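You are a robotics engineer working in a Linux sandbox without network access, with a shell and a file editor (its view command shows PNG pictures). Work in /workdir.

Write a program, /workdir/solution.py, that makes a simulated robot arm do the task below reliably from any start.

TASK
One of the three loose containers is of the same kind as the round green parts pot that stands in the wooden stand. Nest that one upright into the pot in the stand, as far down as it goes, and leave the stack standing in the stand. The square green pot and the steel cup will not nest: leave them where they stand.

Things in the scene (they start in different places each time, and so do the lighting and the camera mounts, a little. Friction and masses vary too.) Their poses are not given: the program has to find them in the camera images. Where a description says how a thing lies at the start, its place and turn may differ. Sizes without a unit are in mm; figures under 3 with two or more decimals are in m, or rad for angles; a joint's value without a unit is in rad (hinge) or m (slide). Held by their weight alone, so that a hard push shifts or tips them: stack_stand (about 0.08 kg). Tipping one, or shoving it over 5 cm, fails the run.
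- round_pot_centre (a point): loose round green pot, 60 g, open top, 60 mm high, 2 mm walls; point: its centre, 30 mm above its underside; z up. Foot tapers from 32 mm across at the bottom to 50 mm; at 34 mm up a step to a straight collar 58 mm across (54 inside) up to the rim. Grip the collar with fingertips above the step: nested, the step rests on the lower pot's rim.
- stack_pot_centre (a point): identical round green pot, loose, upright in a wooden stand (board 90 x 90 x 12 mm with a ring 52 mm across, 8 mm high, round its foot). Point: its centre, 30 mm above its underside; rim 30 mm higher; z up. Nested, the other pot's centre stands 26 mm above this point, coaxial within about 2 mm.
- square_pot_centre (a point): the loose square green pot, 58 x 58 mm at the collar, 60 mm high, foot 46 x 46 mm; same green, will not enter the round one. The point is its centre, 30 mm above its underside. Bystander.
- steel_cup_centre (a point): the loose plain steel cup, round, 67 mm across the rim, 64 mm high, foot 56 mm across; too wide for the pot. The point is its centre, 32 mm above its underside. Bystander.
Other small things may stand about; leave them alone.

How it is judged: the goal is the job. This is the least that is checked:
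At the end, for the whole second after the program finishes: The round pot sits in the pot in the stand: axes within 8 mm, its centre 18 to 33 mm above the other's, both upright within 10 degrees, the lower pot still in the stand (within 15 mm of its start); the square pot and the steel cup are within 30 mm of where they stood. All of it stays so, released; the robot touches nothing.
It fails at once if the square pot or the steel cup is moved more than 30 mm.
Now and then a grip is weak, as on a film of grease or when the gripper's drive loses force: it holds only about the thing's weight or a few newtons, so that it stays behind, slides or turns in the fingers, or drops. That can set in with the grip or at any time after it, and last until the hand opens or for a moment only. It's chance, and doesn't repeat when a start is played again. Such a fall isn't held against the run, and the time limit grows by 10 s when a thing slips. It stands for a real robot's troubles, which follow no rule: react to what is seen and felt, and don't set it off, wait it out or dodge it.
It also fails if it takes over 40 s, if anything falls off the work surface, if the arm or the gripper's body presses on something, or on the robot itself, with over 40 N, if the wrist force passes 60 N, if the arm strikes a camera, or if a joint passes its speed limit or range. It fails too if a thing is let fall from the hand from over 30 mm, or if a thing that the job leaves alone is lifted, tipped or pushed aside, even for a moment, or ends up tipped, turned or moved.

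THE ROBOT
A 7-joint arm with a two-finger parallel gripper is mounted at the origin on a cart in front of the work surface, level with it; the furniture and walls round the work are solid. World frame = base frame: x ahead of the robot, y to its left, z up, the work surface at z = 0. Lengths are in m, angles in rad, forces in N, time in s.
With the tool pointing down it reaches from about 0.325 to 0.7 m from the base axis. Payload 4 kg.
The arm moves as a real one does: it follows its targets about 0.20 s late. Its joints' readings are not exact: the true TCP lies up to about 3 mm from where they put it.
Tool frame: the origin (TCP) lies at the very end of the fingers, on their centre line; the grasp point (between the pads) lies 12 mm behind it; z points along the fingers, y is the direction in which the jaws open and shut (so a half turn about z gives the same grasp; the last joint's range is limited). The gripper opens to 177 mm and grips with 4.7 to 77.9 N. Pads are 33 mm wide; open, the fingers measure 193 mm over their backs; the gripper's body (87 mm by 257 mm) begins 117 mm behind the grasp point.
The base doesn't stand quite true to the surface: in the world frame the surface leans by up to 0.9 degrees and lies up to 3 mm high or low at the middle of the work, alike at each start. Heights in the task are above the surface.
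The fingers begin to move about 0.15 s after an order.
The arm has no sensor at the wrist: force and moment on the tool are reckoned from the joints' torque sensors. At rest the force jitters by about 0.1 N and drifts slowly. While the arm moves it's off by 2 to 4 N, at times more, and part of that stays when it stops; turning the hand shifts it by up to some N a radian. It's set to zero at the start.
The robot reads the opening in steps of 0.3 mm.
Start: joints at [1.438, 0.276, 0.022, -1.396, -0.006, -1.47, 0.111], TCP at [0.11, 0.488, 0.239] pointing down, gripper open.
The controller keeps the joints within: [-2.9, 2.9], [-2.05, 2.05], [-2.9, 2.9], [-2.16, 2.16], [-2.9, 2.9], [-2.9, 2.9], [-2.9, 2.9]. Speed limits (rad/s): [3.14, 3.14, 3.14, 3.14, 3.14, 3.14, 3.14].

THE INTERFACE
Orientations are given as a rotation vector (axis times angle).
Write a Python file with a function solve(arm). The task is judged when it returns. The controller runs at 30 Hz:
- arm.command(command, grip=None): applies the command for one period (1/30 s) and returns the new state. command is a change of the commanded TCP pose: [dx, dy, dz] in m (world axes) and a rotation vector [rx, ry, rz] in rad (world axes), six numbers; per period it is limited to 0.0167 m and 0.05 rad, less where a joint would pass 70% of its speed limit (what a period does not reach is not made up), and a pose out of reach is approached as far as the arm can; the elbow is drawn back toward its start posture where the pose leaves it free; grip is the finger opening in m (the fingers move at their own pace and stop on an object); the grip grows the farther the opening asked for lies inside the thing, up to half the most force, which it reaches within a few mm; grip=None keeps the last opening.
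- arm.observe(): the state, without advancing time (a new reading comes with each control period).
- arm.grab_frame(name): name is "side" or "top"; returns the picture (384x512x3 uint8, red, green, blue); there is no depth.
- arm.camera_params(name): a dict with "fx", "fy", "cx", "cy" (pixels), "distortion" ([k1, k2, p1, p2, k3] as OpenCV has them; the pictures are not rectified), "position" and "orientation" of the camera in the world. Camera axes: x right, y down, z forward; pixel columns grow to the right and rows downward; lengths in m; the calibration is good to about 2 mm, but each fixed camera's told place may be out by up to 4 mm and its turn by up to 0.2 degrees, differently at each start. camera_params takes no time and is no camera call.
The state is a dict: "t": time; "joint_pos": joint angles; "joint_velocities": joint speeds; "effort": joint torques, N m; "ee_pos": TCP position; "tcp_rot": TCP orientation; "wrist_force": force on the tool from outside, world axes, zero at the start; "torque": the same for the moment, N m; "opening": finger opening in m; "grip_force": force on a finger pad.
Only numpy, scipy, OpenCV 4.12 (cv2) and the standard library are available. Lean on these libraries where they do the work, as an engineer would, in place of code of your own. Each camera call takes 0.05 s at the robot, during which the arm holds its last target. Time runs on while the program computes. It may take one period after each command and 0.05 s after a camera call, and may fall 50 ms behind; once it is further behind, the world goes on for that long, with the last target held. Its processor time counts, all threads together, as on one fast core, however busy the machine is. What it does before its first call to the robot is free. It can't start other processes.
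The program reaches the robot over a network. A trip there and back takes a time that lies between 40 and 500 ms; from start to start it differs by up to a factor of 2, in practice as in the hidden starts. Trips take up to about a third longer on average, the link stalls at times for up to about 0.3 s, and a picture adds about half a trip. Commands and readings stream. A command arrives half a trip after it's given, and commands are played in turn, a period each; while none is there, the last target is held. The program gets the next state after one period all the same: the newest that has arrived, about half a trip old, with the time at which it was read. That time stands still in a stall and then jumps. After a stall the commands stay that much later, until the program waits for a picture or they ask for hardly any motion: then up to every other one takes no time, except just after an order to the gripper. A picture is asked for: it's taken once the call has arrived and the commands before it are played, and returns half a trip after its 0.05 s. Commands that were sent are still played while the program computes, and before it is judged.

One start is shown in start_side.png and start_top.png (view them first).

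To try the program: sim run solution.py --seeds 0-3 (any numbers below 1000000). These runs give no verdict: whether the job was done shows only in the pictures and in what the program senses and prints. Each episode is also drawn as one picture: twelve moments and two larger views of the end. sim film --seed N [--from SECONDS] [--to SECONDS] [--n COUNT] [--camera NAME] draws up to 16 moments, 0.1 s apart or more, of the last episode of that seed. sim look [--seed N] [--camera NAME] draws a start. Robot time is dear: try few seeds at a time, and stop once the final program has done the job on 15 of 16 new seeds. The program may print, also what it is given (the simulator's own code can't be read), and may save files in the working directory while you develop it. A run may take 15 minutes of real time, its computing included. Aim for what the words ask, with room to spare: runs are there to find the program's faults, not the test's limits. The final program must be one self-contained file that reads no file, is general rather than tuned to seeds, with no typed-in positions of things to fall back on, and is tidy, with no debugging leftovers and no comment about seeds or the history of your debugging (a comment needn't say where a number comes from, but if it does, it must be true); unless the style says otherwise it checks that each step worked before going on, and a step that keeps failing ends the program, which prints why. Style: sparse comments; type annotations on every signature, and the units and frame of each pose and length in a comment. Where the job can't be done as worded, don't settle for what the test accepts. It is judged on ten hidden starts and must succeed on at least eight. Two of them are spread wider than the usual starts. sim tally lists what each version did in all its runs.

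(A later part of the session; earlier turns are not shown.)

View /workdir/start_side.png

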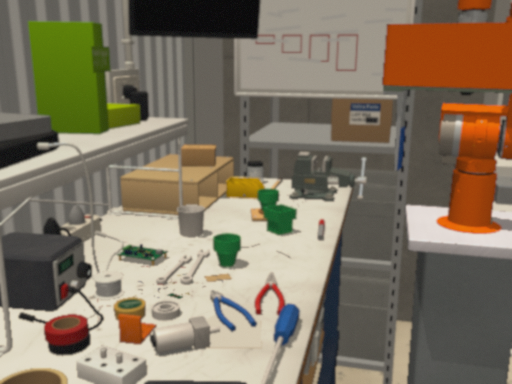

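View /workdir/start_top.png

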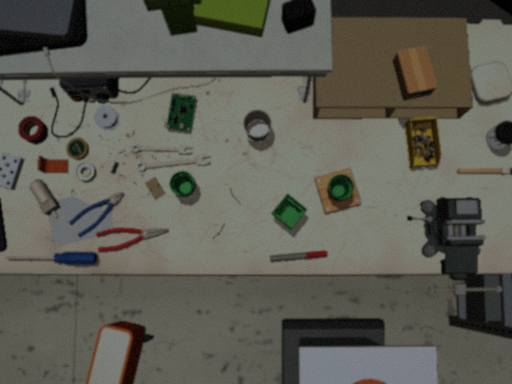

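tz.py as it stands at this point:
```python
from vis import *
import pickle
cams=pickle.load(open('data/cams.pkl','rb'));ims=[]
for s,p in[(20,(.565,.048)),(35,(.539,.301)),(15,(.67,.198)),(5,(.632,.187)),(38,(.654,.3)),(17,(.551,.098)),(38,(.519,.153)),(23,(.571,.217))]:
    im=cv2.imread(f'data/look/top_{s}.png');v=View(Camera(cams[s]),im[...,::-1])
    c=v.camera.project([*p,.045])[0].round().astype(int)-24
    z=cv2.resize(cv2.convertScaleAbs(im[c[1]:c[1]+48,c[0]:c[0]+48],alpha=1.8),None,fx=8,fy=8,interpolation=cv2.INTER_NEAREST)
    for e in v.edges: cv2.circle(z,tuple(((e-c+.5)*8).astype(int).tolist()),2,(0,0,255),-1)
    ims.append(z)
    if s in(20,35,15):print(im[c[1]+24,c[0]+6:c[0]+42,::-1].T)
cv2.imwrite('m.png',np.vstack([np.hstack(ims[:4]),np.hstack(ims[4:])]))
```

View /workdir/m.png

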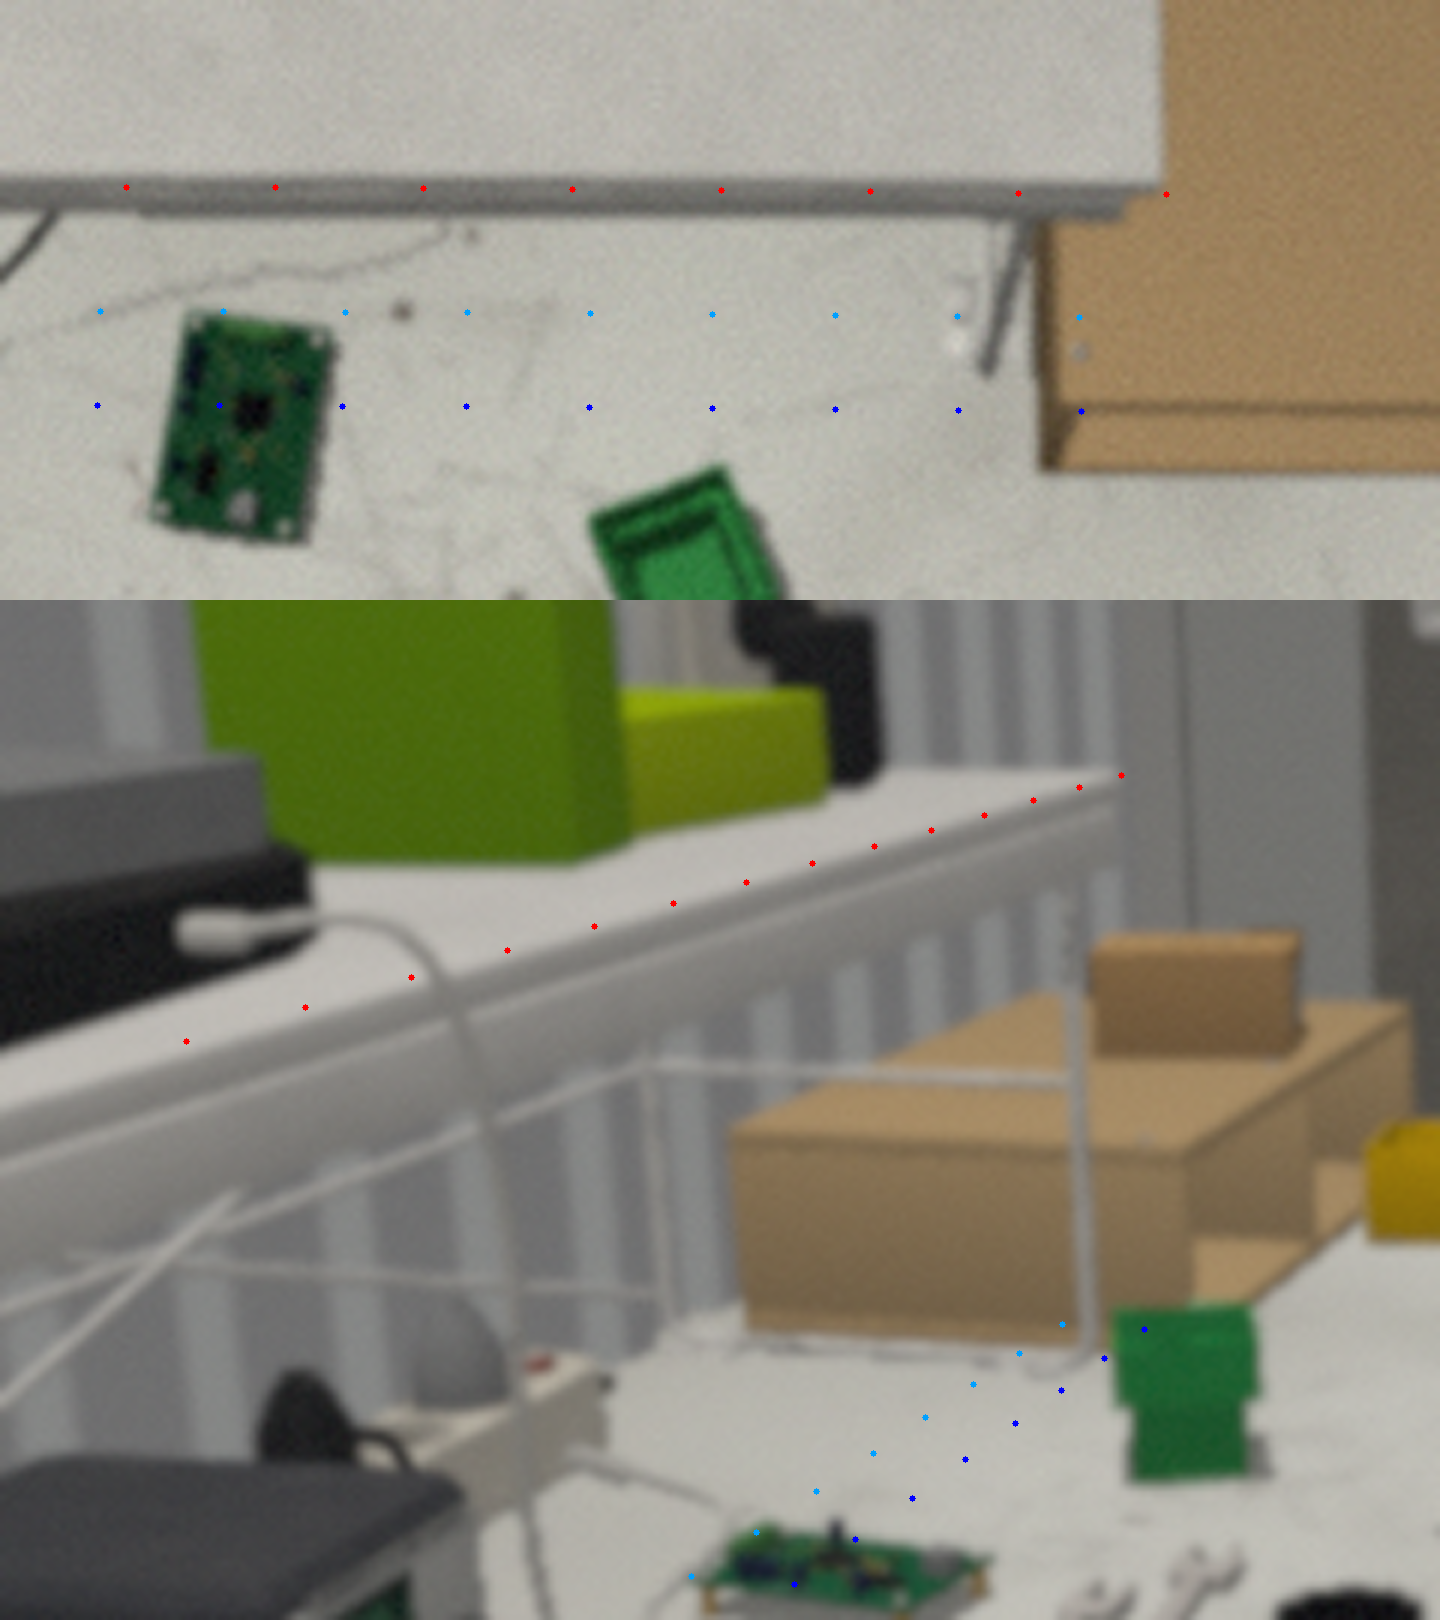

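```bash
cd /workdir; cat > solution.py <<'E'
"""Nest the loose round pot into the pot in the wooden stand.

The hand grips the collar while leaning about its jaw axis, so that both cameras see the held pot.
It is measured against the lower pot in the same cameras, which cancels their mounting errors.

Lengths are in m, angles in rad and positions in the world frame unless a comment says otherwise.
A hand pose is [x, y, z, yaw, lean]: the TCP, the heading of the tool's x axis, and the tilt about
the (always level) jaw axis, positive with the wrist behind that heading.
"""
from __future__ import annotations

import itertools
from collections import deque
from dataclasses import dataclass, field
from typing import Any, Callable, Iterator, Sequence

import cv2
import numpy as np
from scipy import ndimage
from scipy.optimize import least_squares
from scipy.spatial.transform import Rotation

Array = np.ndarray
X, Y, Z = np.eye(3)


def ring(radius: float, height: float, corners: int = 24) -> Array:
    """Points (m) on a level circle about the z axis."""
    angle = (np.arange(corners) + 0.5) * 2 * np.pi / corners
    return np.c_[radius * np.cos(angle), radius * np.sin(angle), np.full(corners, height)]


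def block(low: Sequence[float], high: Sequence[float], counts: Sequence[int]) -> Array:
    """A grid of points (m) that fills the box between two corners."""
    return np.array(list(itertools.product(*map(np.linspace, low, high, counts))))


# Convex parts of each container: m, about its centre, z toward its mouth.
ROUND = [np.r_[ring(0.029, 0.004), ring(0.029, 0.030)], np.r_[ring(0.016, -0.030), ring(0.025, 0.004)]]
SQUARE = [np.r_[ring(0.041, 0.004, 4), ring(0.041, 0.030, 4)],
          np.r_[ring(0.0325, -0.030, 4), ring(0.0325, 0.004, 4)]]
CUP = [np.r_[ring(0.028, -0.032), ring(0.0335, 0.032)]]
POT_CENTRE, CUP_CENTRE, BOARD = 0.030, 0.032, 0.012  # m above the surface
STEP, NESTED = 0.004, 0.026  # m above a pot's centre: its step, and the centre of a pot nested in it
COLLAR = 0.058  # m across
LYING_TILT, LYING_CENTRE = 1.2, 0.026  # rad from upright and m above the surface, for a pot on its side

WORK_AREA = np.array([[0.31, -0.13], [0.73, 0.53]])  # m, world: least and greatest x, y
# Keep-out boxes round the bench's fixtures: x from, x to, y from, y to, top (m, world).
FIXTURES = np.array([
    [0.720, 2.0, 0.10, 2.0, 0.25],  # shelf
    [0.780, 2.0, 0.10, 2.0, 0.55],  # what stands on the shelf
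    [0.695, 2.0, -2.0, 0.125, 0.09],  # desk organiser
    [0.740, 2.0, -2.0, 0.00, 0.16],  # what stands on the organiser
    [0.200, 0.50, -2.0, -0.13, 0.125],  # vice
])
FREE_TURN_X = 0.55  # m, world: up to here the hand can turn clear of the shelf

SHOULDER = np.array([0.0, 0.0, 0.234])  # m, world
WRIST_BACK, PAD_BACK = 0.389, 0.012  # m behind the TCP: the wrist and the grasp point
WRIST_RANGE = (0.415, 0.80)  # m from the shoulder
YAW_RANGE = 2.6  # rad either side of the arm's own heading
PAD_HALF = 0.0165  # m
OPEN, SHUT = 0.082, 0.050  # m, finger openings
CARRY = 0.116  # m, world z of the carried pot's centre
PERIOD = 1 / 30  # s
TIME_LIMIT, SLIP_TIME = 40.0, 10.0  # s
ATTEMPTS = 4


class Failure(Exception):
    """The job cannot go on."""


class Slip(Exception):
    """The pot is not, or no longer, in the fingers."""


@dataclass
class Body:
    shape: list[Array]  # m, own frame
    centre: Array  # m, world
    turn: Rotation = field(default_factory=Rotation.identity)  # own frame to world

    def parts(self) -> list[Array]:
        """The corners (m, world) of each convex part."""
        matrix = self.turn.as_matrix()
        return [part @ matrix.T + self.centre for part in self.shape]

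    def axis(self) -> Array:
        return self.turn.apply(Z)

    def tilt(self) -> float:
        return float(np.arccos(np.clip(self.axis()[2], -1, 1)))


@dataclass
class Scene:
    pot: Body
    stack: Body
    square: Body
    cups: list[Body]  # every place where the cup may be: its shadow can look much like it
    home: Array  # hand pose from which the cameras see the whole bench
    fixed_green: Array  # top camera's mask of everything green but the loose pot


# ---------------------------------------------------------------- seeing

class Camera:
    NORMALS = ring(1.0, 0.0, 72)[:, :2]

    def __init__(self, params: dict[str, Any]) -> None:
        self.matrix = np.array([[params["fx"], 0, params["cx"]], [0, params["fy"], params["cy"]], [0, 0, 1.0]])
        self.distortion = np.asarray(params["distortion"], float)
        self.position = np.asarray(params["position"], float)  # m, world
        self.rotvec = np.asarray(params["orientation"], float)  # rad, camera to world

    def project(self, points: Array) -> Array:
        """Pixels of points (m, world)."""
        offsets = np.reshape(points, (-1, 3)) - self.position
        return cv2.projectPoints(offsets, -self.rotvec, np.zeros(3), self.matrix, self.distortion)[0][:, 0]

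    def on_plane(self, pixel: Array, height: float) -> Array:
        """The point (m, world) seen at a pixel on the level plane z = height (m)."""
        flat = cv2.undistortPoints(np.reshape(pixel, (1, 1, 2)).astype(float), self.matrix, self.distortion)
        ray = Rotation.from_rotvec(self.rotvec).apply([*flat[0, 0], 1.0])
        return self.position + ray * (height - self.position[2]) / ray[2]

    def distance(self, bodies: Sequence[Body], pixels: Array) -> Array:
        """Signed distance (px, negative inside) of pixels from the bodies' joint outline."""
        along = pixels @ self.NORMALS.T
        least = np.full(pixels.shape[:-1], 99.0)
        for body in bodies:
            for part in body.parts():
                least = np.minimum(least, (along - (self.project(part) @ self.NORMALS.T).max(0)).max(-1))
        return least


class View:
    """One picture, its green areas, and their edges to a fraction of a pixel."""

    def __init__(self, camera: Camera, picture: Array) -> None:
        self.camera = camera
        some = picture[::4, ::4].reshape(-1, 3)
        white = np.median(some[some.min(1) >= np.percentile(some.min(1), 75)], axis=0)
        self.picture = cv2.GaussianBlur((picture * (150 / white)).astype(np.float32), (0, 0), 0.6)
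        red, green, blue = cv2.split(self.picture)
        excess = cv2.GaussianBlur(0.9 * green - np.maximum(red, blue), (0, 0), 0.8)
        self.green = ndimage.binary_opening(ndimage.binary_fill_holes(excess > 2), iterations=2)

        contours, _ = cv2.findContours(self.green.astype(np.uint8), cv2.RETR_EXTERNAL, cv2.CHAIN_APPROX_NONE)
        coarse = np.concatenate([np.zeros((0, 1, 2), int), *contours])[:, 0]
        soft = cv2.GaussianBlur(self.green.astype(np.float32), (0, 0), 1.5)
        outward = -np.dstack([cv2.Sobel(soft, -1, 1, 0), cv2.Sobel(soft, -1, 0, 1)])[coarse[:, 1], coarse[:, 0]]
        outward /= np.linalg.norm(outward, axis=1, keepdims=True) + 1e-9
        steps = np.linspace(-2.0, 2.5, 10)  # px
        across = coarse[:, None] + steps[:, None] * outward[:, None]
        # This mix is nearly flat over a pot, lit or shaded, and rises at its edge.
        profile = ndimage.map_coordinates(red - 0.45 * green, [across[..., 1], across[..., 0]], order=1)
        rise = np.clip(np.gradient(profile, axis=1), 1e-2, None) ** 3
        self.edges = coarse + outward * (rise @ steps / rise.sum(1))[:, None]

    def colours(self, points: Array) -> Array:
        """Colours at a 2-D array of points (m, world)."""
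        pixels = self.camera.project(points).astype(np.float32).reshape(*points.shape[:-1], 2)
        return cv2.remap(self.picture, pixels, None, cv2.INTER_LINEAR, borderMode=cv2.BORDER_REPLICATE)

    def edges_of(self, body: Body, reach: float, others: Sequence[Body] = ()) -> Array:
        """Edge pixels within reach (px) of a body's outline that are not on or behind the others."""
        near = self.edges[np.linalg.norm(self.edges - self.camera.project(body.centre), axis=1) < 30 + reach]
        return near[(self.camera.distance([body], near) < reach) & (self.camera.distance(others, near) > 2.0)]


def fit(model: Callable[[Array], Body], start: Sequence[float], seen: Sequence[tuple[Camera, Array]],
        stiffness: Array | float = 0.0) -> tuple[Body, float]:
    """Fit a body's outline to edge pixels; returns it and the mean misfit (px).

    The stiffness (px per unit of each parameter) draws the parameters toward their start.
    """
    count = sum(len(pixels) for _, pixels in seen)
    x = np.array(start, float)
    if count < 20:
        return model(x), np.inf

    def misfit(x: Array) -> Array:
        body = model(x)
        return np.concatenate([camera.distance([body], pixels) + 0.2 for camera, pixels in seen]
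                              + [stiffness * (x - start)])

    for loss in ("soft_l1", "cauchy"):
        result = least_squares(misfit, x, loss=loss, f_scale=0.5, x_scale="jac", ftol=3e-3, max_nfev=15)
        x = result.x
    return model(x), float(np.minimum(np.abs(result.fun[:count]), 2.0).mean())


def standing(height: float) -> Callable[[Array], Body]:
    """Model of an upright round pot with its centre at a height (m); parameters x, y (m, world)."""
    return lambda x: Body(ROUND, np.r_[x, height])


def square_pot(x: Array) -> Body:
    """Model of the square pot; parameters x, y (m, world) and yaw (rad)."""
    return Body(SQUARE, np.r_[x[:2], POT_CENTRE], Rotation.from_rotvec(x[2] * Z))


def green_blobs(view: View, mask: Array, least_area: int) -> list[tuple[int, Array]]:
    """Area (px) and place (m, world) of each blob of a top mask in the work area."""
    _, _, stats, centres = cv2.connectedComponentsWithStats(mask.astype(np.uint8))
    blobs = [(int(area), view.camera.on_plane(centre, 0.04)) for area, centre in zip(stats[1:, 4], centres[1:])]
    return [(area, place) for area, place in blobs
            if area >= least_area and np.all(place[:2] > WORK_AREA[0]) and np.all(place[:2] < WORK_AREA[1])]


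def wood_share(view: View, pot: Body) -> float:
    """How much of the surface round a pot has the colour of wood."""
    red, _, blue = view.colours((ring(0.039, BOARD) + pot.centre * [1, 1, 0])[None])[0].T
    return float(np.mean(red - blue > 0.2 * red))


def find_cups(view: View, pots: Sequence[Body]) -> list[Body]:
    """The places that best show a circular edge the size of the cup's rim."""
    cell, pad = 0.002, 20  # m, cells
    xs, ys = (np.arange(low - pad * cell, high + pad * cell, cell) for low, high in WORK_AREA.T)
    grid = np.stack(np.meshgrid(xs, ys, 2 * CUP_CENTRE, indexing="ij"), -1)[:, :, 0]  # m, world
    slope_x, slope_y = np.gradient(np.log(view.colours(grid).mean(-1) + 10))
    score = np.zeros_like(slope_x)
    for normal in ring(1.0, 0.0, 36)[:, :2]:
        radial = np.abs(slope_x * normal[0] + slope_y * normal[1])
        tangential = np.abs(slope_x * normal[1] - slope_y * normal[0])
        score += np.roll(np.clip(radial - 2 * tangential, 0, 0.03), np.round(-0.033 / cell * normal).astype(int), (0, 1))
    grid, score = grid[pad:-pad, pad:-pad], score[pad:-pad, pad:-pad]
    for pot in pots:
        score[np.linalg.norm(grid[..., :2] - pot.centre[:2], axis=-1) < 0.06] = 0
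    peaks = (score == ndimage.maximum_filter(score, 15)) & (score > 0.88 * score.max())
    return [Body(CUP, place - CUP_CENTRE * Z) for place in grid[peaks]]


def find_scene(top: View, home: Array) -> Scene:
    rounds, squares = [], []
    for _, place in green_blobs(top, top.green, 300):
        seen = [(top.camera, top.edges_of(Body(ROUND, np.r_[place[:2], POT_CENTRE]), 7))]
        pot, misfit = fit(standing(POT_CENTRE), place[:2], seen)
        if misfit < 0.6:
            rounds.append((pot, seen))
        else:
            squares += [fit(square_pot, [*place[:2], yaw], seen) for yaw in (0.0, 0.5, 1.0)]
    if len(rounds) != 2 or not squares:
        raise Failure(f"expected two round green pots and a square one, saw {len(rounds)} round")
    (pot, _), (stack, seen) = sorted(rounds, key=lambda found: wood_share(top, found[0]))
    if wood_share(top, stack) < 0.4:
        raise Failure("neither round pot stands on wood")
    stack, _ = fit(standing(BOARD + POT_CENTRE), stack.centre[:2], seen)
    square, _ = min(squares, key=lambda found: found[1])
    labels, _ = ndimage.label(top.green)
    column, row = top.camera.project(pot.centre)[0].round().astype(int)
    fixed_green = ndimage.binary_dilation(top.green & (labels != labels[row, column]), iterations=2)
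    return Scene(pot, stack, square, find_cups(top, [pot, stack, square]), home, fixed_green)


def align_side(side: View, scene: Scene, pots: Sequence[Body], hidden_by: Sequence[Body]) -> None:
    """Shift the side camera's picture centre so that it sees the pots where the top camera does."""
    camera, bodies = side.camera, [*pots, scene.square]
    pixels = np.unique(np.concatenate([side.edges_of(body, 9) for body in bodies]), axis=0)
    pixels = pixels[camera.distance([*hidden_by, *scene.cups], pixels) > 2.0]
    shifts = block((-7, -7), (7, 7), (11, 11))  # px
    cost = np.minimum(np.abs(camera.distance(bodies, pixels[::2] - shifts[:, None])), 2.0).sum(1)
    result = least_squares(lambda shift: camera.distance(bodies, pixels - shift) + 0.2, shifts[cost.argmin()],
                           loss="cauchy", f_scale=0.5, ftol=1e-3)
    if np.sum(np.abs(result.fun) < 1.0) < 40:
        raise Failure("the side camera does not show the pots where the top camera does")
    camera.matrix[:2, 2] += result.x


def find_held(views: Sequence[View], scene: Scene, expected: Body, pose: Array) -> tuple[Body, float]:
    """The pot in the fingers at a hand pose, free to slide and to turn about the jaw axis."""
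    jaw = tool_turn(pose).apply(Y)
    hand = Body(hand_shape(COLLAR + 0.006)[:3], pose[:3], tool_turn(pose))

    def model(x: Array) -> Body:
        return Body(ROUND, x[:3], Rotation.from_rotvec(x[3] * jaw) * expected.turn)

    seen = [(view.camera, view.edges_of(expected, 10, [hand, scene.stack, scene.square])) for view in views]
    if min(len(pixels) for _, pixels in seen) < 15:
        return expected, np.inf
    return fit(model, [*expected.centre, 0.0], seen, np.array([20.0, 20.0, 20.0, 8.0]))


def find_pot_again(views: Sequence[View], scene: Scene) -> Body:
    """The loose pot wherever it has come to rest: in the stack, upright, lying or upside down."""
    top = views[0]
    blobs = green_blobs(top, top.green & ~scene.fixed_green, 150)
    starts = [(scene.stack.centre + NESTED * Z, Rotation.identity())]
    if blobs:
        place = max(blobs, key=lambda blob: blob[0])[1][:2]
        starts += [(np.r_[place, POT_CENTRE], Rotation.from_rotvec(tilt * X)) for tilt in (0.0, np.pi)]
        starts += [(np.r_[place, LYING_CENTRE], Rotation.from_rotvec(LYING_TILT * way)) for way in ring(1.0, 0.0, 6)]
    probe = Body(ROUND, starts[-1][0])
    seen = [(view.camera, view.edges_of(probe, 12, [scene.stack, scene.square, *scene.cups[:len(view.edges) * (view is not top)]]))
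            for view in views]
    found = []
    for centre, turn in starts:
        def model(x: Array, turn: Rotation = turn) -> Body:
            return Body(ROUND, x[:3], Rotation.from_rotvec([x[3], x[4], 0.0]) * turn)

        found.append(fit(model, [*centre, 0.0, 0.0], seen, np.array([0.0, 0.0, 50.0, 4.0, 4.0])))
    pot, misfit = min(found, key=lambda result: result[1])
    print('again',[(b.centre.round(4),round(b.tilt(),2),round(m,2)) for b,m in found],[len(p) for _,p in seen]) #DBG
    if misfit > 0.8:
        raise Failure("the loose pot cannot be made out in the pictures")
    return pot


def is_nested(pot: Body, stack: Body) -> bool:
    offset = pot.centre - stack.centre  # m, world
    return bool(np.linalg.norm(offset[:2]) < 0.006 and abs(offset[2] - NESTED) < 0.004 and pot.tilt() < 0.15)


# ---------------------------------------------------------------- planning

def tool_turn(pose: Array) -> Rotation:
    """Tool frame to world for one hand pose or several."""
    return Rotation.from_euler("ZYX", np.stack([pose[..., 3], -pose[..., 4], np.full_like(pose[..., 3], np.pi)], -1))


def hand_shape(opening: float) -> list[Array]:
    """Points (m, tool frame) that fill the two fingers, the body with its plug, and the wrist."""
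    finger = block((-PAD_HALF, opening / 2, -0.129), (PAD_HALF, opening / 2 + 0.008, 0.0), (3, 2, 9))
    return [finger, finger * [1, -1, 1],
            block((-0.0435, -0.1285, -0.235), (0.0435, 0.1285, -0.129), (2, 9, 4)),
            block((-0.075, -0.04, -0.20), (-0.0435, 0.04, -0.12), (2, 2, 2)),
            block((-0.06, -0.06, -0.45), (0.06, 0.06, -0.28), (2, 2, 3))]


HAND = np.concatenate(hand_shape(OPEN))  # m, tool frame


def clearance(poses: Array, scene: Scene) -> Array:
    """Least gap (m) between the open hand and its surroundings at each pose; -1 if out of reach."""
    matrices = tool_turn(poses).as_matrix()
    x, y, z = np.moveaxis(matrices @ HAND.T + poses[:, :3, None], 1, 0)  # m, world
    gap = z
    for x0, x1, y0, y1, top in FIXTURES:
        gap = np.minimum(gap, np.max([x0 - x, x - x1, y0 - y, y - y1, z - top], axis=0))
    posts = [(scene.stack, 0.029, 0.072), (scene.stack, 0.064, 0.02), (scene.square, 0.041, 0.06)]  # radius, top (m)
    for body, radius, top in posts + [(cup, 0.036, 0.064) for cup in scene.cups]:
        gap = np.minimum(gap, np.maximum(np.hypot(x - body.centre[0], y - body.centre[1]) - radius, z - top))
    wrist = poses[:, :3] - WRIST_BACK * matrices[:, :, 2] - SHOULDER
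    stretch = np.linalg.norm(wrist, axis=1)
    twist = np.abs(poses[:, 3] - np.arctan2(wrist[:, 1], wrist[:, 0]))
    return np.where((stretch > WRIST_RANGE[0]) & (stretch < WRIST_RANGE[1]) & (twist < YAW_RANGE), gap.min(1), -1.0)


def path_is_clear(poses: Sequence[Array], scene: Scene) -> bool:
    steps = np.concatenate([np.linspace(a, b, 8) for a, b in zip(poses, poses[1:])])
    return bool(clearance(steps, scene).min() > 0.005)


def holding_pose(centre: Array, yaw: float, cant: float, tilt: float = 0.0) -> Array:
    """The hand pose that holds a pot's collar with the fingertips just above its step.

    The centre is in m, world; the pot tilts toward the heading yaw, and cant is the angle from
    the hand to the pot's axis (all rad).
    """
    heading, lean = np.array([np.cos(yaw), np.sin(yaw), 0.0]), cant - tilt
    rise = STEP + 0.004 + PAD_BACK * np.cos(cant) + PAD_HALF * abs(np.sin(cant))  # m along the pot's axis
    grasp_point = centre + rise * (np.sin(tilt) * heading + np.cos(tilt) * Z)
    return np.r_[grasp_point + PAD_BACK * (np.sin(lean) * heading - np.cos(lean) * Z), yaw, lean]


def raised(pose: Array, height: float) -> Array:
    """A hand pose moved up by a height (m)."""
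    return pose + np.r_[0.0, 0.0, height, 0.0, 0.0]


def inboard(pose: Array) -> Array:
    """A hand pose drawn back from the shelf."""
    return np.r_[min(pose[0], FREE_TURN_X), pose[1:]]


@dataclass
class Plan:
    approach: list[Array]  # hand poses down to just above the pot
    grasp: Array  # hand pose
    carry: list[Array]  # hand poses up to where the cameras look at the held pot
    shown_at: Array  # m, world: the held pot's centre there


def grasps(scene: Scene) -> Iterator[tuple[Array, float]]:
    """Hand poses that grip the loose pot, each with its cant (rad), the best first."""
    pot = scene.pot
    if pot.tilt() < 0.2:
        options = [(yaw, 0.47, 0.0) for yaw in np.arange(-2.2, 3.3, 0.1)]
    else:
        mouth = np.arctan2(pot.axis()[1], pot.axis()[0])
        options = [(mouth + half * np.pi, cant * (-1) ** half, pot.tilt() * (-1) ** half)
                   for half in range(-2, 3) for cant in np.arange(0.47, 1.25, 0.12)]
    poses = np.array([holding_pose(pot.centre, *option) for option in options])
    cants = np.array(options)[:, 1]
    gaps = clearance(poses, scene)
    cost = (-150 * np.minimum(gaps, 0.022) + 0.3 * np.abs(poses[:, 3] - np.sign(cants) * np.pi / 2)
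            + 1.5 * np.abs(np.abs(cants) - 0.47 - 0.15 * pot.tilt()) + 0.3 * (cants < 0))
    return ((poses[i], cants[i]) for i in np.argsort(cost) if gaps[i] > 0.005)


def viewing_spots(scene: Scene, top: Camera) -> list[Array]:
    """Places (m, world) near the stack where the top camera sees a carried pot against no other green."""
    spots = [np.r_[scene.stack.centre[:2], CARRY] + offset for radius in (0.08, 0.11, 0.14) for offset in ring(radius, 0.0, 16)]
    spots = [spot for spot in spots if 0.42 < spot[0] < 0.62]
    gaps = top.distance([scene.stack, scene.square], top.project(np.array(spots)))  # px
    return sorted((spot for spot, gap in zip(spots, gaps) if gap > 20),
                  key=lambda spot: np.linalg.norm(spot - scene.pot.centre) + 1.5 * np.linalg.norm(spot - scene.stack.centre))


def plan_nesting(scene: Scene, top: Camera) -> Plan | None:
    spots = viewing_spots(scene, top)[:6]
    for grasp, cant in itertools.islice(grasps(scene), 12):
        above, lifted = raised(grasp, 0.06), raised(grasp, CARRY - scene.pot.centre[2])
        approach = [inboard(raised(grasp, 0.075)), above]
        if not path_is_clear([scene.home, *approach], scene):
            continue
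        # The wrist leans to the robot's right, away from both cameras.
        for yaw, spot in itertools.product(np.sign(cant) * np.pi / 2 + np.array([0.0, -0.3, 0.3, -0.6, 0.6]), spots):
            seated = holding_pose(scene.stack.centre + NESTED * Z, yaw, cant)
            carry = [lifted, inboard(lifted), holding_pose(spot, yaw, cant)]
            hover = raised(seated, CARRY - scene.stack.centre[2] - NESTED)
            if path_is_clear([hover, raised(seated, 0.004)], scene) and path_is_clear([*carry, hover], scene):
                return Plan(approach, grasp, carry, spot)
    return None


# ---------------------------------------------------------------- moving

class Robot:
    def __init__(self, arm: Any) -> None:
        self.arm = arm
        self.state = arm.observe()
        self.cameras = {name: Camera(arm.camera_params(name)) for name in ("top", "side")}
        self.resync()
        heading = self.turn.apply(X)
        self.pose = np.r_[self.position, np.arctan2(heading[1], heading[0]), 0.0]  # the hand pose aimed for
        self.grip = OPEN  # m
        self.loaded = False

    def resync(self) -> None:
        """Take the resting arm's reading for its commanded pose, so that the next steps make up any shortfall."""
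        self.position = np.array(self.state["ee_pos"], float)  # m, world
        self.turn = Rotation.from_rotvec(self.state["tcp_rot"])  # tool to world

    def look(self, *names: str) -> list[View]:
        pictures = [self.arm.grab_frame(name) for name in names]
        self.state = self.arm.observe()
        return [View(self.cameras[name], picture) for name, picture in zip(names, pictures)]

    def step(self) -> None:
        """Spend one period heading for self.pose."""
        shift, spin = self.pose[:3] - self.position, (tool_turn(self.pose) * self.turn.inv()).as_rotvec()
        shift /= max(1.0, np.linalg.norm(shift) / 0.016)
        spin /= max(1.0, np.linalg.norm(spin) / 0.048)
        self.state = self.arm.command([*shift, *spin], self.grip)
        self.position, self.turn = self.position + shift, Rotation.from_rotvec(spin) * self.turn
        if self.loaded and self.state["opening"] < COLLAR - 0.005:
            raise Slip("the pot slipped out of the fingers")

    def move(self, *poses: Array, speed: float = 0.4, spin: float = 1.2) -> None:
        """Go through hand poses in one smooth motion with peak speeds in m/s and rad/s."""
        path = np.array([self.pose, *poses])
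        legs = np.diff(path, axis=0)
        times = np.maximum(np.linalg.norm(legs[:, :3], axis=1) / speed, np.linalg.norm(legs[:, 3:], axis=1) / spin)
        times = np.r_[0.0, np.cumsum(times + 1e-6)]  # s at peak speed
        ramp = np.hanning(13)
        rate = np.convolve(np.ones(max(1, int(np.ceil(times[-1] / PERIOD)))), ramp[1:-1])
        for time in np.cumsum(rate) / rate.sum() * times[-1]:
            self.pose = np.array([np.interp(time, times, column) for column in path.T])
            self.step()

    def wait_steady(self, key: str, spread: float, least: float) -> None:
        """Hold the pose for at least `least` s, until a reading varies by less than the spread."""
        start, recent = self.state["t"], deque(maxlen=5)
        for _ in range(60):
            last = self.state["t"]
            self.step()
            if self.state["t"] > last:
                recent.append(self.state[key])
            if self.state["t"] - start > least and len(recent) == 5 and np.ptp(recent, axis=0).max() < spread:
                return

    def settle(self) -> None:
        self.wait_steady("ee_pos", 0.0008, 0.3)

    def arrive(self) -> None:
        """Come to rest at self.pose by the joints' readings."""
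        for _ in range(3):
            self.settle()
            self.resync()
            miss = np.linalg.norm(self.position - self.pose[:3])  # m
            print('arrive',self.state['t'],(self.position - self.pose[:3]).round(4),(tool_turn(self.pose) * self.turn.inv()).magnitude()) #DBG
            if miss < 0.006 and (tool_turn(self.pose) * self.turn.inv()).magnitude() < 0.04:
                return
        raise Failure("the arm does not reach the pose asked of it")

    def set_fingers(self, opening: float) -> None:
        """Ask for an opening (m) and wait for the fingers to stop."""
        self.grip = opening
        self.wait_steady("opening", 0.0005, 0.45)

    def take_hold(self) -> None:
        for _ in range(2):
            self.set_fingers(SHUT)
            print('hold',self.state['t'],self.state['opening'],self.state['grip_force']) #DBG
            if abs(self.state["opening"] - COLLAR) < 0.004 and self.state["grip_force"] > 12:
                self.loaded = True
                return
            self.set_fingers(OPEN)
        raise Slip("the fingers found no firm hold on the collar")

    def lower(self, depth: float, speed: float) -> bool:
        """Go down by a depth (m) at a speed (m/s), or until the hand feels support; True if it did."""
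        goal = self.pose[2] - depth  # m, world
        forces = deque([self.state["wrist_force"][2]] * 18, maxlen=18)  # N, world z
        for _ in range(int(depth / speed / PERIOD) + 12):
            self.pose[2] = max(goal, self.pose[2] - speed * PERIOD)
            self.step()
            forces.append(self.state["wrist_force"][2])
            if min(forces[-1], forces[-2]) - np.median(forces) > 3.5:
                self.pose[2] = max(self.pose[2], self.state["ee_pos"][2])
                return True
        return False

    def let_go(self) -> None:
        """Open the fingers and rise clear of the containers."""
        self.loaded = False
        self.set_fingers(OPEN)
        self.move(np.r_[self.pose[:2], max(self.pose[2], 0.14), self.pose[3:]], speed=0.2)


# ---------------------------------------------------------------- the job

def measure_held(robot: Robot, scene: Scene, expected: Body) -> Body | None:
    """The held pot (world, as the top camera has it), after any turn in the fingers is evened out."""
    for _ in range(3):
        robot.settle()
        top, side = robot.look("top", "side")
        robot.resync()
        align_side(side, scene, [scene.stack], [expected])
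        pot, misfit = find_held([top, side], scene, expected, robot.pose)
        print('held',robot.state['t'],(pot.centre-expected.centre).round(4),round(pot.tilt(),3),round(misfit,2),side.camera.matrix[:2,2]) #DBG
        robot.arm.keep('held',dict(scene=scene,expected=expected,pose=robot.pose.copy(),pot=pot,cams=robot.cameras)) #DBG
        if misfit > 0.7:
            continue
        if pot.tilt() < 0.1:
            return pot
        jaw = tool_turn(robot.pose).apply(Y)
        swing = float(np.cross(pot.axis(), Z) @ jaw)  # rad about the jaw axis
        evened = robot.pose + np.r_[0.0, 0.0, 0.0, 0.0, swing]
        expected = Body(ROUND, robot.pose[:3] + Rotation.from_rotvec(swing * jaw).apply(pot.centre - robot.pose[:3]))
        robot.move(evened)
    return None


def nest(robot: Robot, scene: Scene, plan: Plan) -> None:
    robot.move(*plan.approach)
    robot.arrive()
    robot.move(plan.grasp, speed=0.12)
    robot.settle()
    robot.take_hold()
    robot.move(*plan.carry, speed=0.22)
    pot = measure_held(robot, scene, Body(ROUND, plan.shown_at))
    if pot is None:
        raise Failure("the held pot cannot be made out in the pictures")
    seated = np.r_[robot.position + scene.stack.centre + NESTED * Z - pot.centre, robot.pose[3:]]
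    robot.move(raised(seated, 0.046), speed=0.2)
    robot.settle()
    robot.move(raised(seated, 0.016), speed=0.08)
    touched = robot.lower(0.018, 0.012)
    print('lowered',robot.state['t'],touched,(robot.state['ee_pos']-seated[:3]).round(4)) #DBG


def run(robot: Robot) -> None:
    top, side = robot.look("top", "side")
    scene = find_scene(top, robot.pose.copy())
    align_side(side, scene, [scene.pot, scene.stack], [])
    print(scene.pot.centre,scene.stack.centre,scene.square.centre,[c.centre for c in scene.cups],side.camera.matrix[:2,2]) #DBG
    for _ in range(ATTEMPTS):
        plan = plan_nesting(scene, top.camera)
        if plan is None:
            raise Failure("no grasp of the loose pot is in reach and clear of its neighbours")
        print(plan.grasp,plan.carry[-1]) #DBG
        try:
            nest(robot, scene, plan)
        except Slip as slip:
            print(f"{robot.state['t']:.1f} s: {slip}")
        robot.let_go()
        robot.move(inboard(robot.pose), scene.home)
        scene.pot = find_pot_again(robot.look("top", "side"), scene)
        if is_nested(scene.pot, scene.stack):
            print(f"{robot.state['t']:.1f} s: the pot is nested")
            return
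    raise Failure(f"the pot is not nested after {ATTEMPTS} attempts")


def solve(arm: Any) -> None:
    try:
        run(Robot(arm))
    except Failure as failure:
        print(f"stopped: {failure}")
E
cat > mkdev.py <<'E'
"""dev.py = solution.py + a recorder (and optional extra code)"""
import sys
s=open('solution.py').read()+'''

import pickle as _p, time as _t, copy as _c
class _Rec:
    def __init__(s,a): s.a=a;s.log=[];s.pics=[];s.kept=[]
    def observe(s): return s.a.observe()
    def camera_params(s,n): return s.a.camera_params(n)
    def command(s,c,g=None):
        r=s.a.command(c,g);s.log.append((c,g,r));return r
    def grab_frame(s,n):
        f=s.a.grab_frame(n);s.pics.append((n,f,s.a.observe()));return f
    def keep(s,k,v):
        def plain(o):
            if isinstance(o,Body): return ('body',[len(p) for p in o.shape],o.centre.copy(),o.turn.as_rotvec())
            if isinstance(o,(Scene,Camera)): return {a:plain(b) for a,b in vars(o).items()}
            if isinstance(o,dict): return {a:plain(b) for a,b in o.items()}
            if isinstance(o,list): return [plain(b) for b in o]
            return _c.copy(o)
        s.kept.append((k,len(s.pics),plain(v)))
_solve=solve
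def solve(arm):
    r=_Rec(arm)
    try:_solve(r)
    finally:
        cams={n:arm.camera_params(n) for n in('top','side')}
        name='data/run_%05d.pkl'%(int(abs(cams['top']['position'][0])*1e8)%100000)
        _p.dump(dict(log=r.log,pics=r.pics,kept=r.kept,cams=cams),open(name,'wb'));print(name)
'''
if len(sys.argv)>1:s+=open(sys.argv[1]).read()
open('dev.py','w').write(s)
E
cat > tp.py <<'E'
from solution import *
import pickle,time
np.set_printoptions(precision=3,suppress=True,linewidth=200)
cams=pickle.load(open('data/cams.pkl','rb'))
for s in range(40):
    im=cv2.imread(f'data/look/top_{s}.png');t=time.time()
    v=View(Camera(cams[s]),im[...,::-1]);sc=find_scene(v,np.array([.107,.489,.236,1.354,0]));t1=time.time()
    p=plan_nesting(sc,v.camera)
    print(s,sc.pot.centre[:2],sc.stack.centre[:2],len(sc.cups),round(wood_share(v,sc.stack),2),round(wood_share(v,sc.pot),2),*((p.grasp[3:],clearance(p.grasp[None],sc),p.carry[-1],(p.shown_at-sc.stack.centre)[:2]) if p else [None]),f'{t1-t:.2f} {time.time()-t1:.2f}')
E
python tp.py
```

```text
0 [0.514 0.164] [0.524 0.006] 1 0.79 0.0 [1.6  0.47] [0.038] [0.502 0.12  0.131 1.571 0.47 ] [-0.021  0.108] 0.17 0.01
1 [0.421 0.259] [ 0.566 -0.022] 2 0.83 0.0 [1.9  0.47] [0.024] [0.505 0.075 0.131 1.571 0.47 ] [-0.061  0.091] 0.14 0.01
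2 [0.682 0.195] [0.598 0.027] 2 0.79 0.0 [0.   0.47] [0.018] [0.614 0.111 0.131 1.571 0.47 ] [0.016 0.078] 0.13 0.01
3 [0.545 0.22 ] [0.535 0.064] 1 0.79 0.0 [1.6  0.47] [0.038] [0.551 0.148 0.131 1.571 0.47 ] [0.016 0.078] 0.15 0.01
4 [0.62  0.288] [0.6  0.04] 1 0.79 0.0 [0.7  0.47] [0.028] [0.616 0.124 0.131 1.571 0.47 ] [0.016 0.078] 0.14 0.01
5 [0.63  0.188] [ 0.516 -0.017] 1 0.79 0.0 [0.6  0.47] [0.029] [0.561 0.055 0.131 1.571 0.47 ] [0.044 0.067] 0.13 0.01
6 [0.664 0.199] [0.594 0.067] 2 0.83 0.0 [0.3  0.47] [0.023] [0.609 0.151 0.131 1.571 0.47 ] [0.016 0.078] 0.13 0.01
7 [0.483 0.303] [0.56  0.032] 1 0.79 0.0 [1.7  0.47] [0.023] [0.539 0.146 0.131 1.571 0.47 ] [-0.021  0.108] 0.14 0.01
8 [0.494 0.162] [0.431 0.009] 1 0.83 0.0 [1.6  0.47] [0.038] [0.475 0.081 0.131 1.571 0.47 ] [0.044 0.067] 0.15 0.01
9 [0.461 0.432] [0.557 0.015] 2 0.79 0.0 [1.6  0.47] [0.038] [0.536 0.129 0.131 1.571 0.47 ] [-0.021  0.108] 0.15 0.01
10 [0.467 0.305] [0.582 0.001] 1 0.79 0.0 [2.   0.47] [0.027] [0.561 0.114 0.131 1.571 0.47 ] [-0.021  0.108] 0.15 0.01
11 [0.497 0.288] [0.492 0.105] 1 1.0 0.0 [2.3  0.47] [0.024] [0.507 0.189 0.131 1.571 0.47 ] [0.016 0.078] 0.15 0.01
12 [0.52  0.368] [0.602 0.014] 1 0.79 0.0 [1.1  0.47] [0.024] [0.58  0.128 0.131 1.571 0.47 ] [-0.021  0.108] 0.14 0.01
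13 [0.515 0.445] [0.519 0.044] 1 0.83 0.08 [1.6  0.47] [0.038] [0.534 0.128 0.131 1.571 0.47 ] [0.016 0.078] 0.13 0.01
14 [0.526 0.076] [ 0.599 -0.015] 1 0.71 0.0 [1.6  0.47] [0.022] [0.538 0.082 0.131 1.571 0.47 ] [-0.061  0.091] 0.14 0.01
15 [0.669 0.199] [0.508 0.069] 2 0.88 0.0 [0.2  0.47] [0.022] [0.575 0.119 0.131 1.571 0.47 ] [0.067 0.044] 0.14 0.01
16 [0.399 0.307] [0.531 0.044] 1 0.88 0.0 [1.6  0.47] [0.038] [0.47  0.14  0.131 1.571 0.47 ] [-0.061  0.091] 0.14 0.01
17 [0.581 0.276] [0.548 0.1  ] 2 0.83 0.0 [-0.4   0.47] [0.024] [0.564 0.184 0.131 1.571 0.47 ] [0.016 0.078] 0.13 0.01
18 [0.588 0.267] [0.543 0.046] 1 0.79 0.0 [1.1  0.47] [0.024] [0.559 0.13  0.131 1.571 0.47 ] [0.016 0.078] 0.14 0.01
19 [0.541 0.194] [0.533 0.05 ] 1 0.83 0.0 [1.6  0.47] [0.033] [0.548 0.134 0.131 1.571 0.47 ] [0.016 0.078] 0.14 0.01
20 [0.613 0.221] [0.561 0.049] 1 0.79 0.0 [0.8  0.47] [0.025] [0.577 0.133 0.131 1.571 0.47 ] [0.016 0.078] 0.16 0.01
21 [0.474 0.192] [0.576 0.025] 2 0.79 0.0 [1.6  0.47] [0.038] [0.514 0.122 0.131 1.571 0.47 ] [-0.061  0.091] 0.13 0.01
22 [0.472 0.255] [ 0.597 -0.001] 1 0.79 0.0 [1.6  0.47] [0.038] [0.536 0.096 0.131 1.571 0.47 ] [-0.061  0.091] 0.14 0.01
23 [0.57  0.217] [0.507 0.049] 1 0.83 0.0 [1.5  0.47] [0.023] [0.523 0.133 0.131 1.571 0.47 ] [0.016 0.078] 0.14 0.01
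24 [0.548 0.225] [ 0.477 -0.041] 2 0.83 0.0 [0.5  0.47] [0.026] [0.522 0.031 0.131 1.571 0.47 ] [0.044 0.067] 0.15 0.01
25 [0.493 0.205] [0.428 0.023] 1 0.83 0.0 [1.6  0.47] [0.038] [0.472 0.095 0.131 1.571 0.47 ] [0.044 0.067] 0.14 0.01
26 [0.554 0.294] [0.572 0.029] 1 0.79 0.0 [-0.1   0.47] [0.025] [0.588 0.113 0.131 1.571 0.47 ] [0.016 0.078] 0.14 0.01
27 [0.645 0.184] [0.531 0.088] 1 0.88 0.0 [0.6  0.47] [0.022] [0.597 0.138 0.131 1.571 0.47 ] [0.067 0.044] 0.16 0.01
28 [0.521 0.305] [0.536 0.144] 2 0.92 0.0 [1.6  0.47] [0.038] [0.52  0.228 0.131 1.571 0.47 ] [-0.016  0.078] 0.15 0.01
29 [0.528 0.285] [ 0.515 -0.058] 1 0.79 0.0 [-0.7   0.47] [0.026] [0.537 0.055 0.131 1.571 0.47 ] [0.021 0.108] 0.13 0.01
30 [0.578 0.226] [ 0.484 -0.006] 2 0.88 0.0 [1.3  0.47] [0.022] [0.529 0.066 0.131 1.571 0.47 ] [0.044 0.067] 0.13 0.01
31 [0.474 0.123] [0.532 0.003] 2 0.83 0.0 [1.6  0.47] [0.038] [0.471 0.1   0.131 1.571 0.47 ] [-0.061  0.091] 0.14 0.01
32 [0.441 0.171] [0.554 0.098] 1 0.83 0.0 [1.6  0.47] [0.027] [0.462 0.164 0.131 1.571 0.47 ] [-0.091  0.061] 0.16 0.01
33 [0.579 0.155] [0.486 0.019] 2 0.88 0.0 [1.2  0.47] [0.026] [0.531 0.091 0.131 1.571 0.47 ] [0.044 0.067] 0.15 0.01
34 [0.445 0.245] [0.568 0.051] 1 0.79 0.0 [1.6  0.47] [0.038] [0.507 0.148 0.131 1.571 0.47 ] [-0.061  0.091] 0.14 0.01
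35 [0.538 0.303] [ 0.603 -0.005] 1 0.79 0.0 [1.6  0.47] [0.027] [0.581 0.108 0.131 1.571 0.47 ] [-0.021  0.108] 0.13 0.01
36 [0.511 0.125] [0.444 0.014] 2 0.83 0.0 [1.6  0.47] [0.032] [0.488 0.086 0.131 1.571 0.47 ] [0.044 0.067] 0.14 0.01
37 [0.51  0.058] [ 0.501 -0.043] 2 0.79 0.0 [1.6  0.47] [0.032] [0.546 0.029 0.131 1.571 0.47 ] [0.044 0.067] 0.14 0.01
38 [0.518 0.152] [0.61  0.014] 2 0.79 0.0 [1.6  0.47] [0.038] [0.549 0.111 0.131 1.571 0.47 ] [-0.061  0.091] 0.15 0.01
39 [0.486 0.258] [0.48  0.105] 1 1.0 0.0 [1.6  0.47] [0.031] [0.495 0.189 0.131 1.571 0.47 ] [0.016 0.078] 0.12 0.00
```

```bash
cd /workdir; python mkdev.py; sim run dev.py --seeds 0
```

```text
seed 0: stopped at 40.00 s: out of time (40.0 s, 0.34 s of it while the program computed)
  peaks (forces smoothed over 0.04 s; joint_speed as a share of its limit): {'wrist_N': 15.58, 'joint_speed': 0.59}
  printed:
    [0.51369757 0.16367145 0.03      ] [0.52360677 0.00647291 0.042     ] [0.64302241 0.26053926 0.03      ] [array([0.452, 0.342, 0.032])] [251.64148374 203.58177726]
    [0.51353888 0.16910377 0.04547262 1.6        0.47      ] [0.50214683 0.11979392 0.13147262 1.57079633 0.47      ]
    arrive 3.1083 [ 0.0038 -0.0006  0.0014] 0.0059467682125904685
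    hold 5.175 0.056898 38.948867260569386
    held 7.075 [0.0003 0.0013 0.0024] 0.016 0.36 [251.58357282 203.89811151]
    lowered 11.1417 True [0.0005 0.0005 0.003 ]
    again [(array([0.5247, 0.0022, 0.0672]), 0.18, 0.18)] [23, 33]
    [0.52341902 0.00744814 0.08270766 1.8        0.47      ] [ 0.53921399 -0.06655528  0.13147262  1.57079633  0.47      ]
    arrive 17.5333 [0.0004 0.001  0.0004] 0.003991306096204245
    hold 19.6 0.057942 38.95011221989989
    held 21.6083 [0.0031 0.0021 0.0021] 0.058 0.3 [251.39135256 203.40384441]
    lowered 25.7833 True [-0.0004 -0.0003  0.0012]
    again [(array([ 0.5443, -0.0893,  0.0487]), 0.06, 0.07)] [0, 32]
    [ 0.5435921  -0.09471446  0.06421006 -1.7         0.47      ] [ 0.53921399 -0.06655528  0.13147262  1.57079633  0.47      ]
    arrive 33.575 [-0.0006 -0.0004  0.001 ] 0.0031536349685990935
    hold 35.8667 0.050112000000000004 0.0
    hold 37.4917 0.050112000000000004 0.0
    38.2 s: the fingers found no firm hold on the collar
seed 0 drawn, picture: /workdir/pics/film_2_0.png
1 run
```

View /workdir/pics/film_2_0.png

```bash
cd /workdir; ls data; sim film --seed 0 --from 4 --to 13 --n 16 --camera side
```

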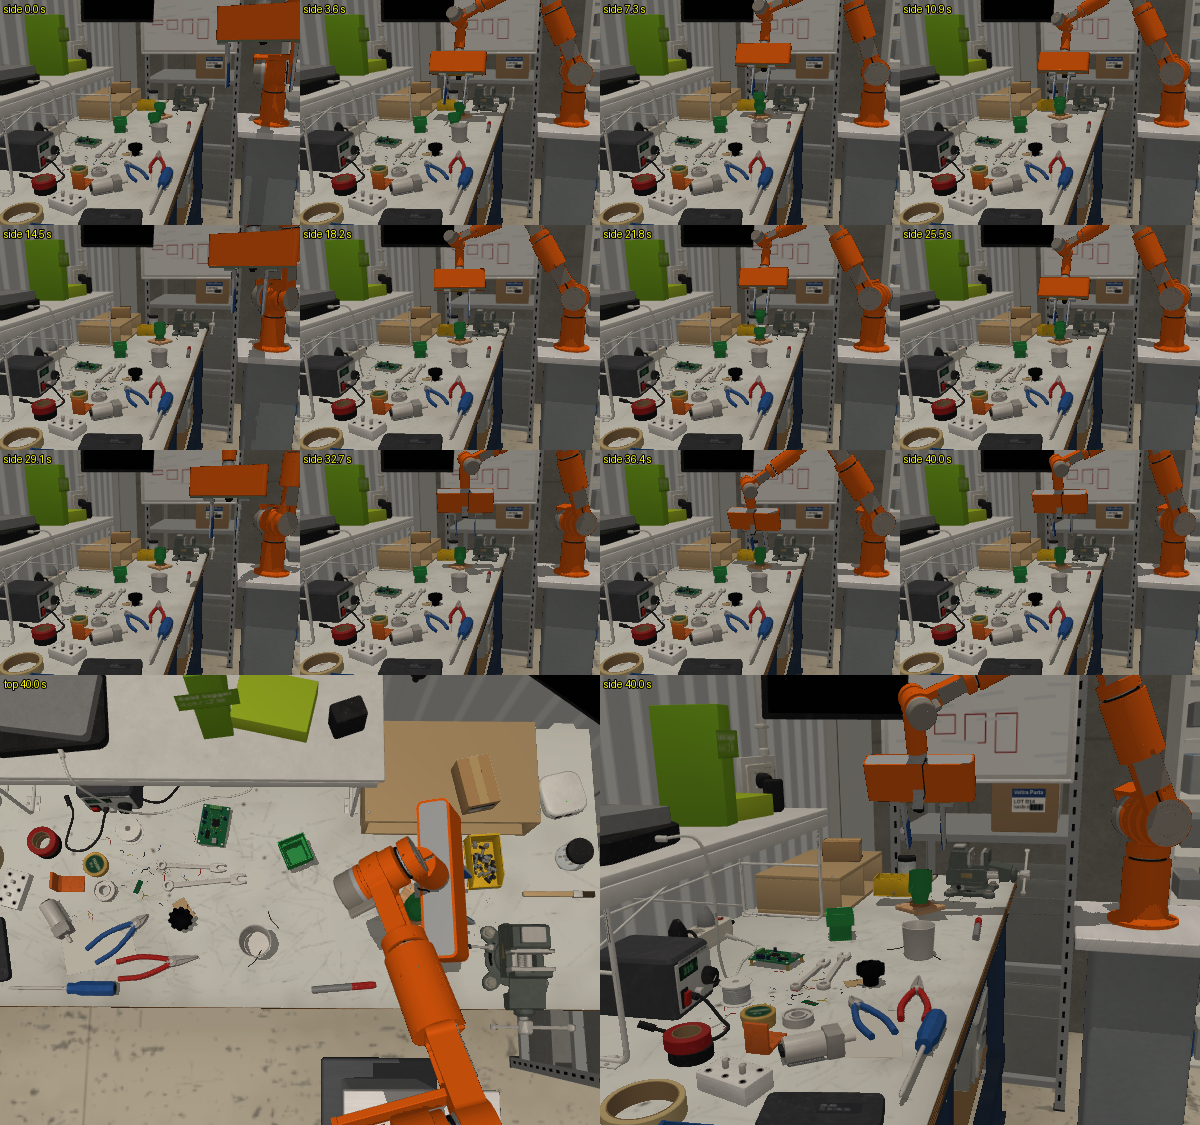

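```text
cams.pkl
look
probe.pkl
picture: /workdir/pics/part_0_0.png
```

```bash
cd /workdir; python - <<'E'
s=open('solution.py').read()
a=s.index('def find_pot_again');b=s.index('# ---------------------------------------------------------------- planning')
s=s[:a]+'''def is_nested(top: View, side: View, scene: Scene) -> bool:
    """Whether the stand holds two coaxial, upright pots, the upper one all the way down."""
    def pair(x: Array) -> Body:
        return Body(ROUND + [part + x[2] * Z for part in ROUND], np.r_[x[:2], scene.stack.centre[2]])

    start = np.r_[scene.stack.centre[:2], NESTED]  # m: x, y (world) and the upper pot's rise
    seen = [(top.camera, top.edges_of(pair(start), 6, [scene.square])),
            (side.camera, side.edges_of(pair(start), 6, [scene.square, *scene.cups]))]
    both, misfit = fit(pair, start, seen)
    rise = both.shape[2][0, 2] - both.shape[0][0, 2]  # m
    print('nested?',(both.centre-scene.stack.centre).round(4),round(rise,4),round(misfit,2),[len(p) for _,p in seen]) #DBG
    return misfit < 0.5 and abs(rise - NESTED) < 0.004


def find_pot_again(top: View, side: View, scene: Scene) -> Body:
    """The loose pot wherever it has come to rest: upright, lying, upside down or askew in the stack."""
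    blobs = green_blobs(top, top.green & ~scene.fixed_green, 30)
    if not blobs:
        raise Failure("the loose pot is nowhere to be seen")
    area, place = max(blobs, key=lambda blob: blob[0])
    upright = Rotation.identity()
    if area < 300 and np.linalg.norm(place[:2] - scene.stack.centre[:2]) < 0.06:
        centre = scene.stack.centre + (NESTED + 0.008) * Z
        starts = [(centre + 0.005 * way, Rotation.from_rotvec(0.3 * np.cross(Z, way))) for way in ring(1.0, 0.0, 4)]
    else:
        starts = [(np.r_[place[:2], POT_CENTRE], turn) for turn in (upright, Rotation.from_rotvec(np.pi * X))]
        starts += [(np.r_[place[:2], LYING_CENTRE], Rotation.from_rotvec(LYING_TILT * way)) for way in ring(1.0, 0.0, 6)]
    probe, greens = Body(ROUND, starts[0][0]), [scene.stack, scene.square]
    seen = [(top.camera, top.edges_of(probe, 10, greens)),
            (side.camera, side.edges_of(probe, 10, greens + scene.cups))]
    found = []
    for centre, turn in starts:
        def model(x: Array, turn: Rotation = turn) -> Body:
            return Body(ROUND, x[:3], Rotation.from_rotvec([x[3], x[4], 0.0]) * turn)

        found.append(fit(model, [*centre, 0.0, 0.0], seen, np.array([50.0, 50.0, 200.0, 4.0, 4.0])))
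    pot, misfit = min(found, key=lambda result: result[1])
    print('again',area,[(b.centre.round(4),round(b.tilt(),2),round(m,2)) for b,m in found],[len(p) for _,p in seen]) #DBG
    if misfit > 0.8:
        raise Failure("the loose pot cannot be made out in the pictures")
    return pot


'''+s[b:]
s=s.replace('''        scene.pot = find_pot_again(robot.look("top", "side"), scene)
        if is_nested(scene.pot, scene.stack):
            print(f"{robot.state['t']:.1f} s: the pot is nested")
            return
''','''        top, side = robot.look("top", "side")
        if is_nested(top, side, scene):
            print(f"{robot.state['t']:.1f} s: the pot is nested")
            return
        scene.pot = find_pot_again(top, side, scene)
''')
open('solution.py','w').write(s)
E
cat > x_grip.py <<'E'
ATTEMPTS=1
_th=Robot.take_hold
def th(self):
    _th(self)
    o=self.state['opening']
    for d in (.004,.003,.002,.0015,.001,.0005,.0002):
        self.set_fingers(o-d);print(d,self.state['opening'],self.state['grip_force'])
    self.set_fingers(SHUT)
Robot.take_hold=th
E
python mkdev.py x_grip.py; sim run dev.py --seeds 2
cat > show.py <<'E'
import sys,pickle,numpy as np,cv2
from solution import *
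np.set_printoptions(precision=4,suppress=True,linewidth=200)
D=pickle.load(open(sys.argv[1],'rb'))
def body(b): return Body({(48,48):ROUND,(8,8):SQUARE,(48,):CUP}[tuple(b[1])],b[2],Rotation.from_rotvec(b[3]))
if len(sys.argv)>2:
    for c,g,s in D['log'][::int(sys.argv[4]) if len(sys.argv)>4 else 1]:
        if float(sys.argv[2])<=s['t']<=float(sys.argv[3]):print(f"{s['t']:.2f}",np.array(c[:3])*1e3,g,s['ee_pos'],s['wrist_force'].round(1),round(s['opening'],4),round(s['grip_force'],1))
else:
    cams={n:Camera(p) for n,p in D['cams'].items()};rows={'top':[],'side':[]}
    K={n:v for k,n,v in D['kept']};v0=D['kept'][0][2] if K else None
    for i,(n,f,s) in enumerate(D['pics']):
        c=cams[n];k=K.get(i+1) or K.get(i+2)
        if v0:c.matrix=(k or v0)['cams'][n]['matrix']
        o=c.project(body(v0['scene']['stack']).centre+[0,.04,.03] if v0 else [.52,.1,.05])[0].round().astype(int)-60
        z=cv2.resize(cv2.convertScaleAbs(f[o[1]:o[1]+120,o[0]:o[0]+120],alpha=1.3),None,fx=4,fy=4,interpolation=cv2.INTER_CUBIC)
        if k:
            g=np.stack(np.meshgrid(np.arange(480),np.arange(480)),-1)/4-.375+o
            for b in (k['pot'],k['scene']['stack']):
                z[np.abs(c.distance([body(b)],g))<.12]=(255,0,255)
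        rows[n].append(z)
    m=min(map(len,rows.values()))
    cv2.imwrite('m.png',np.vstack([np.hstack(r[:m]) for r in rows.values()])[...,::-1])
E
```

```text
seed 2: ran (22.33 s, 0.26 s of it while the program computed)
  peaks (forces smoothed over 0.04 s; joint_speed as a share of its limit): {'wrist_N': 14.62, 'joint_speed': 0.69}
  printed:
    [0.68165775 0.19520511 0.03      ] [0.59847661 0.02663001 0.042     ] [0.44684628 0.37554188 0.03      ] [array([0.438, 0.158, 0.032]), array([0.448, 0.186, 0.032])] [250.16555913 203.26600074]
    [6.87092382e-01 1.95205107e-01 4.54726237e-02 1.77635684e-15
     4.70000000e-01] [0.61408383 0.11052747 0.13147262 1.57079633 0.47      ]
    arrive 3.35 [ 0.0026 -0.0009  0.0025] 0.00740714664182424
    hold 5.475 0.056376 21.853682992514223
    0.004 0.056376 38.951888075389434
    0.003 0.056637 12.810692985076457
    0.002 0.056376 38.94966999592725
    0.0015 0.056376 38.95001271361252
    0.001 0.056376 38.94998148054583
    0.0005 0.056376 25.045510721829487
    0.0002 0.056637 14.931872421766457
    held 13.175 [-0.0029  0.0016  0.0018] 0.017 0.56 [250.10304317 203.24448187]
    lowered 16.7583 True [ 0.0004 -0.      0.0021]
    nested? [0.0012 0.0003 0.    ] 0.0272 0.49 [74, 82]
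    20.9 s: the pot is nested
    data/run_37362.pkl
seed 2 drawn, picture: /workdir/pics/film_3_2.png
1 run
```

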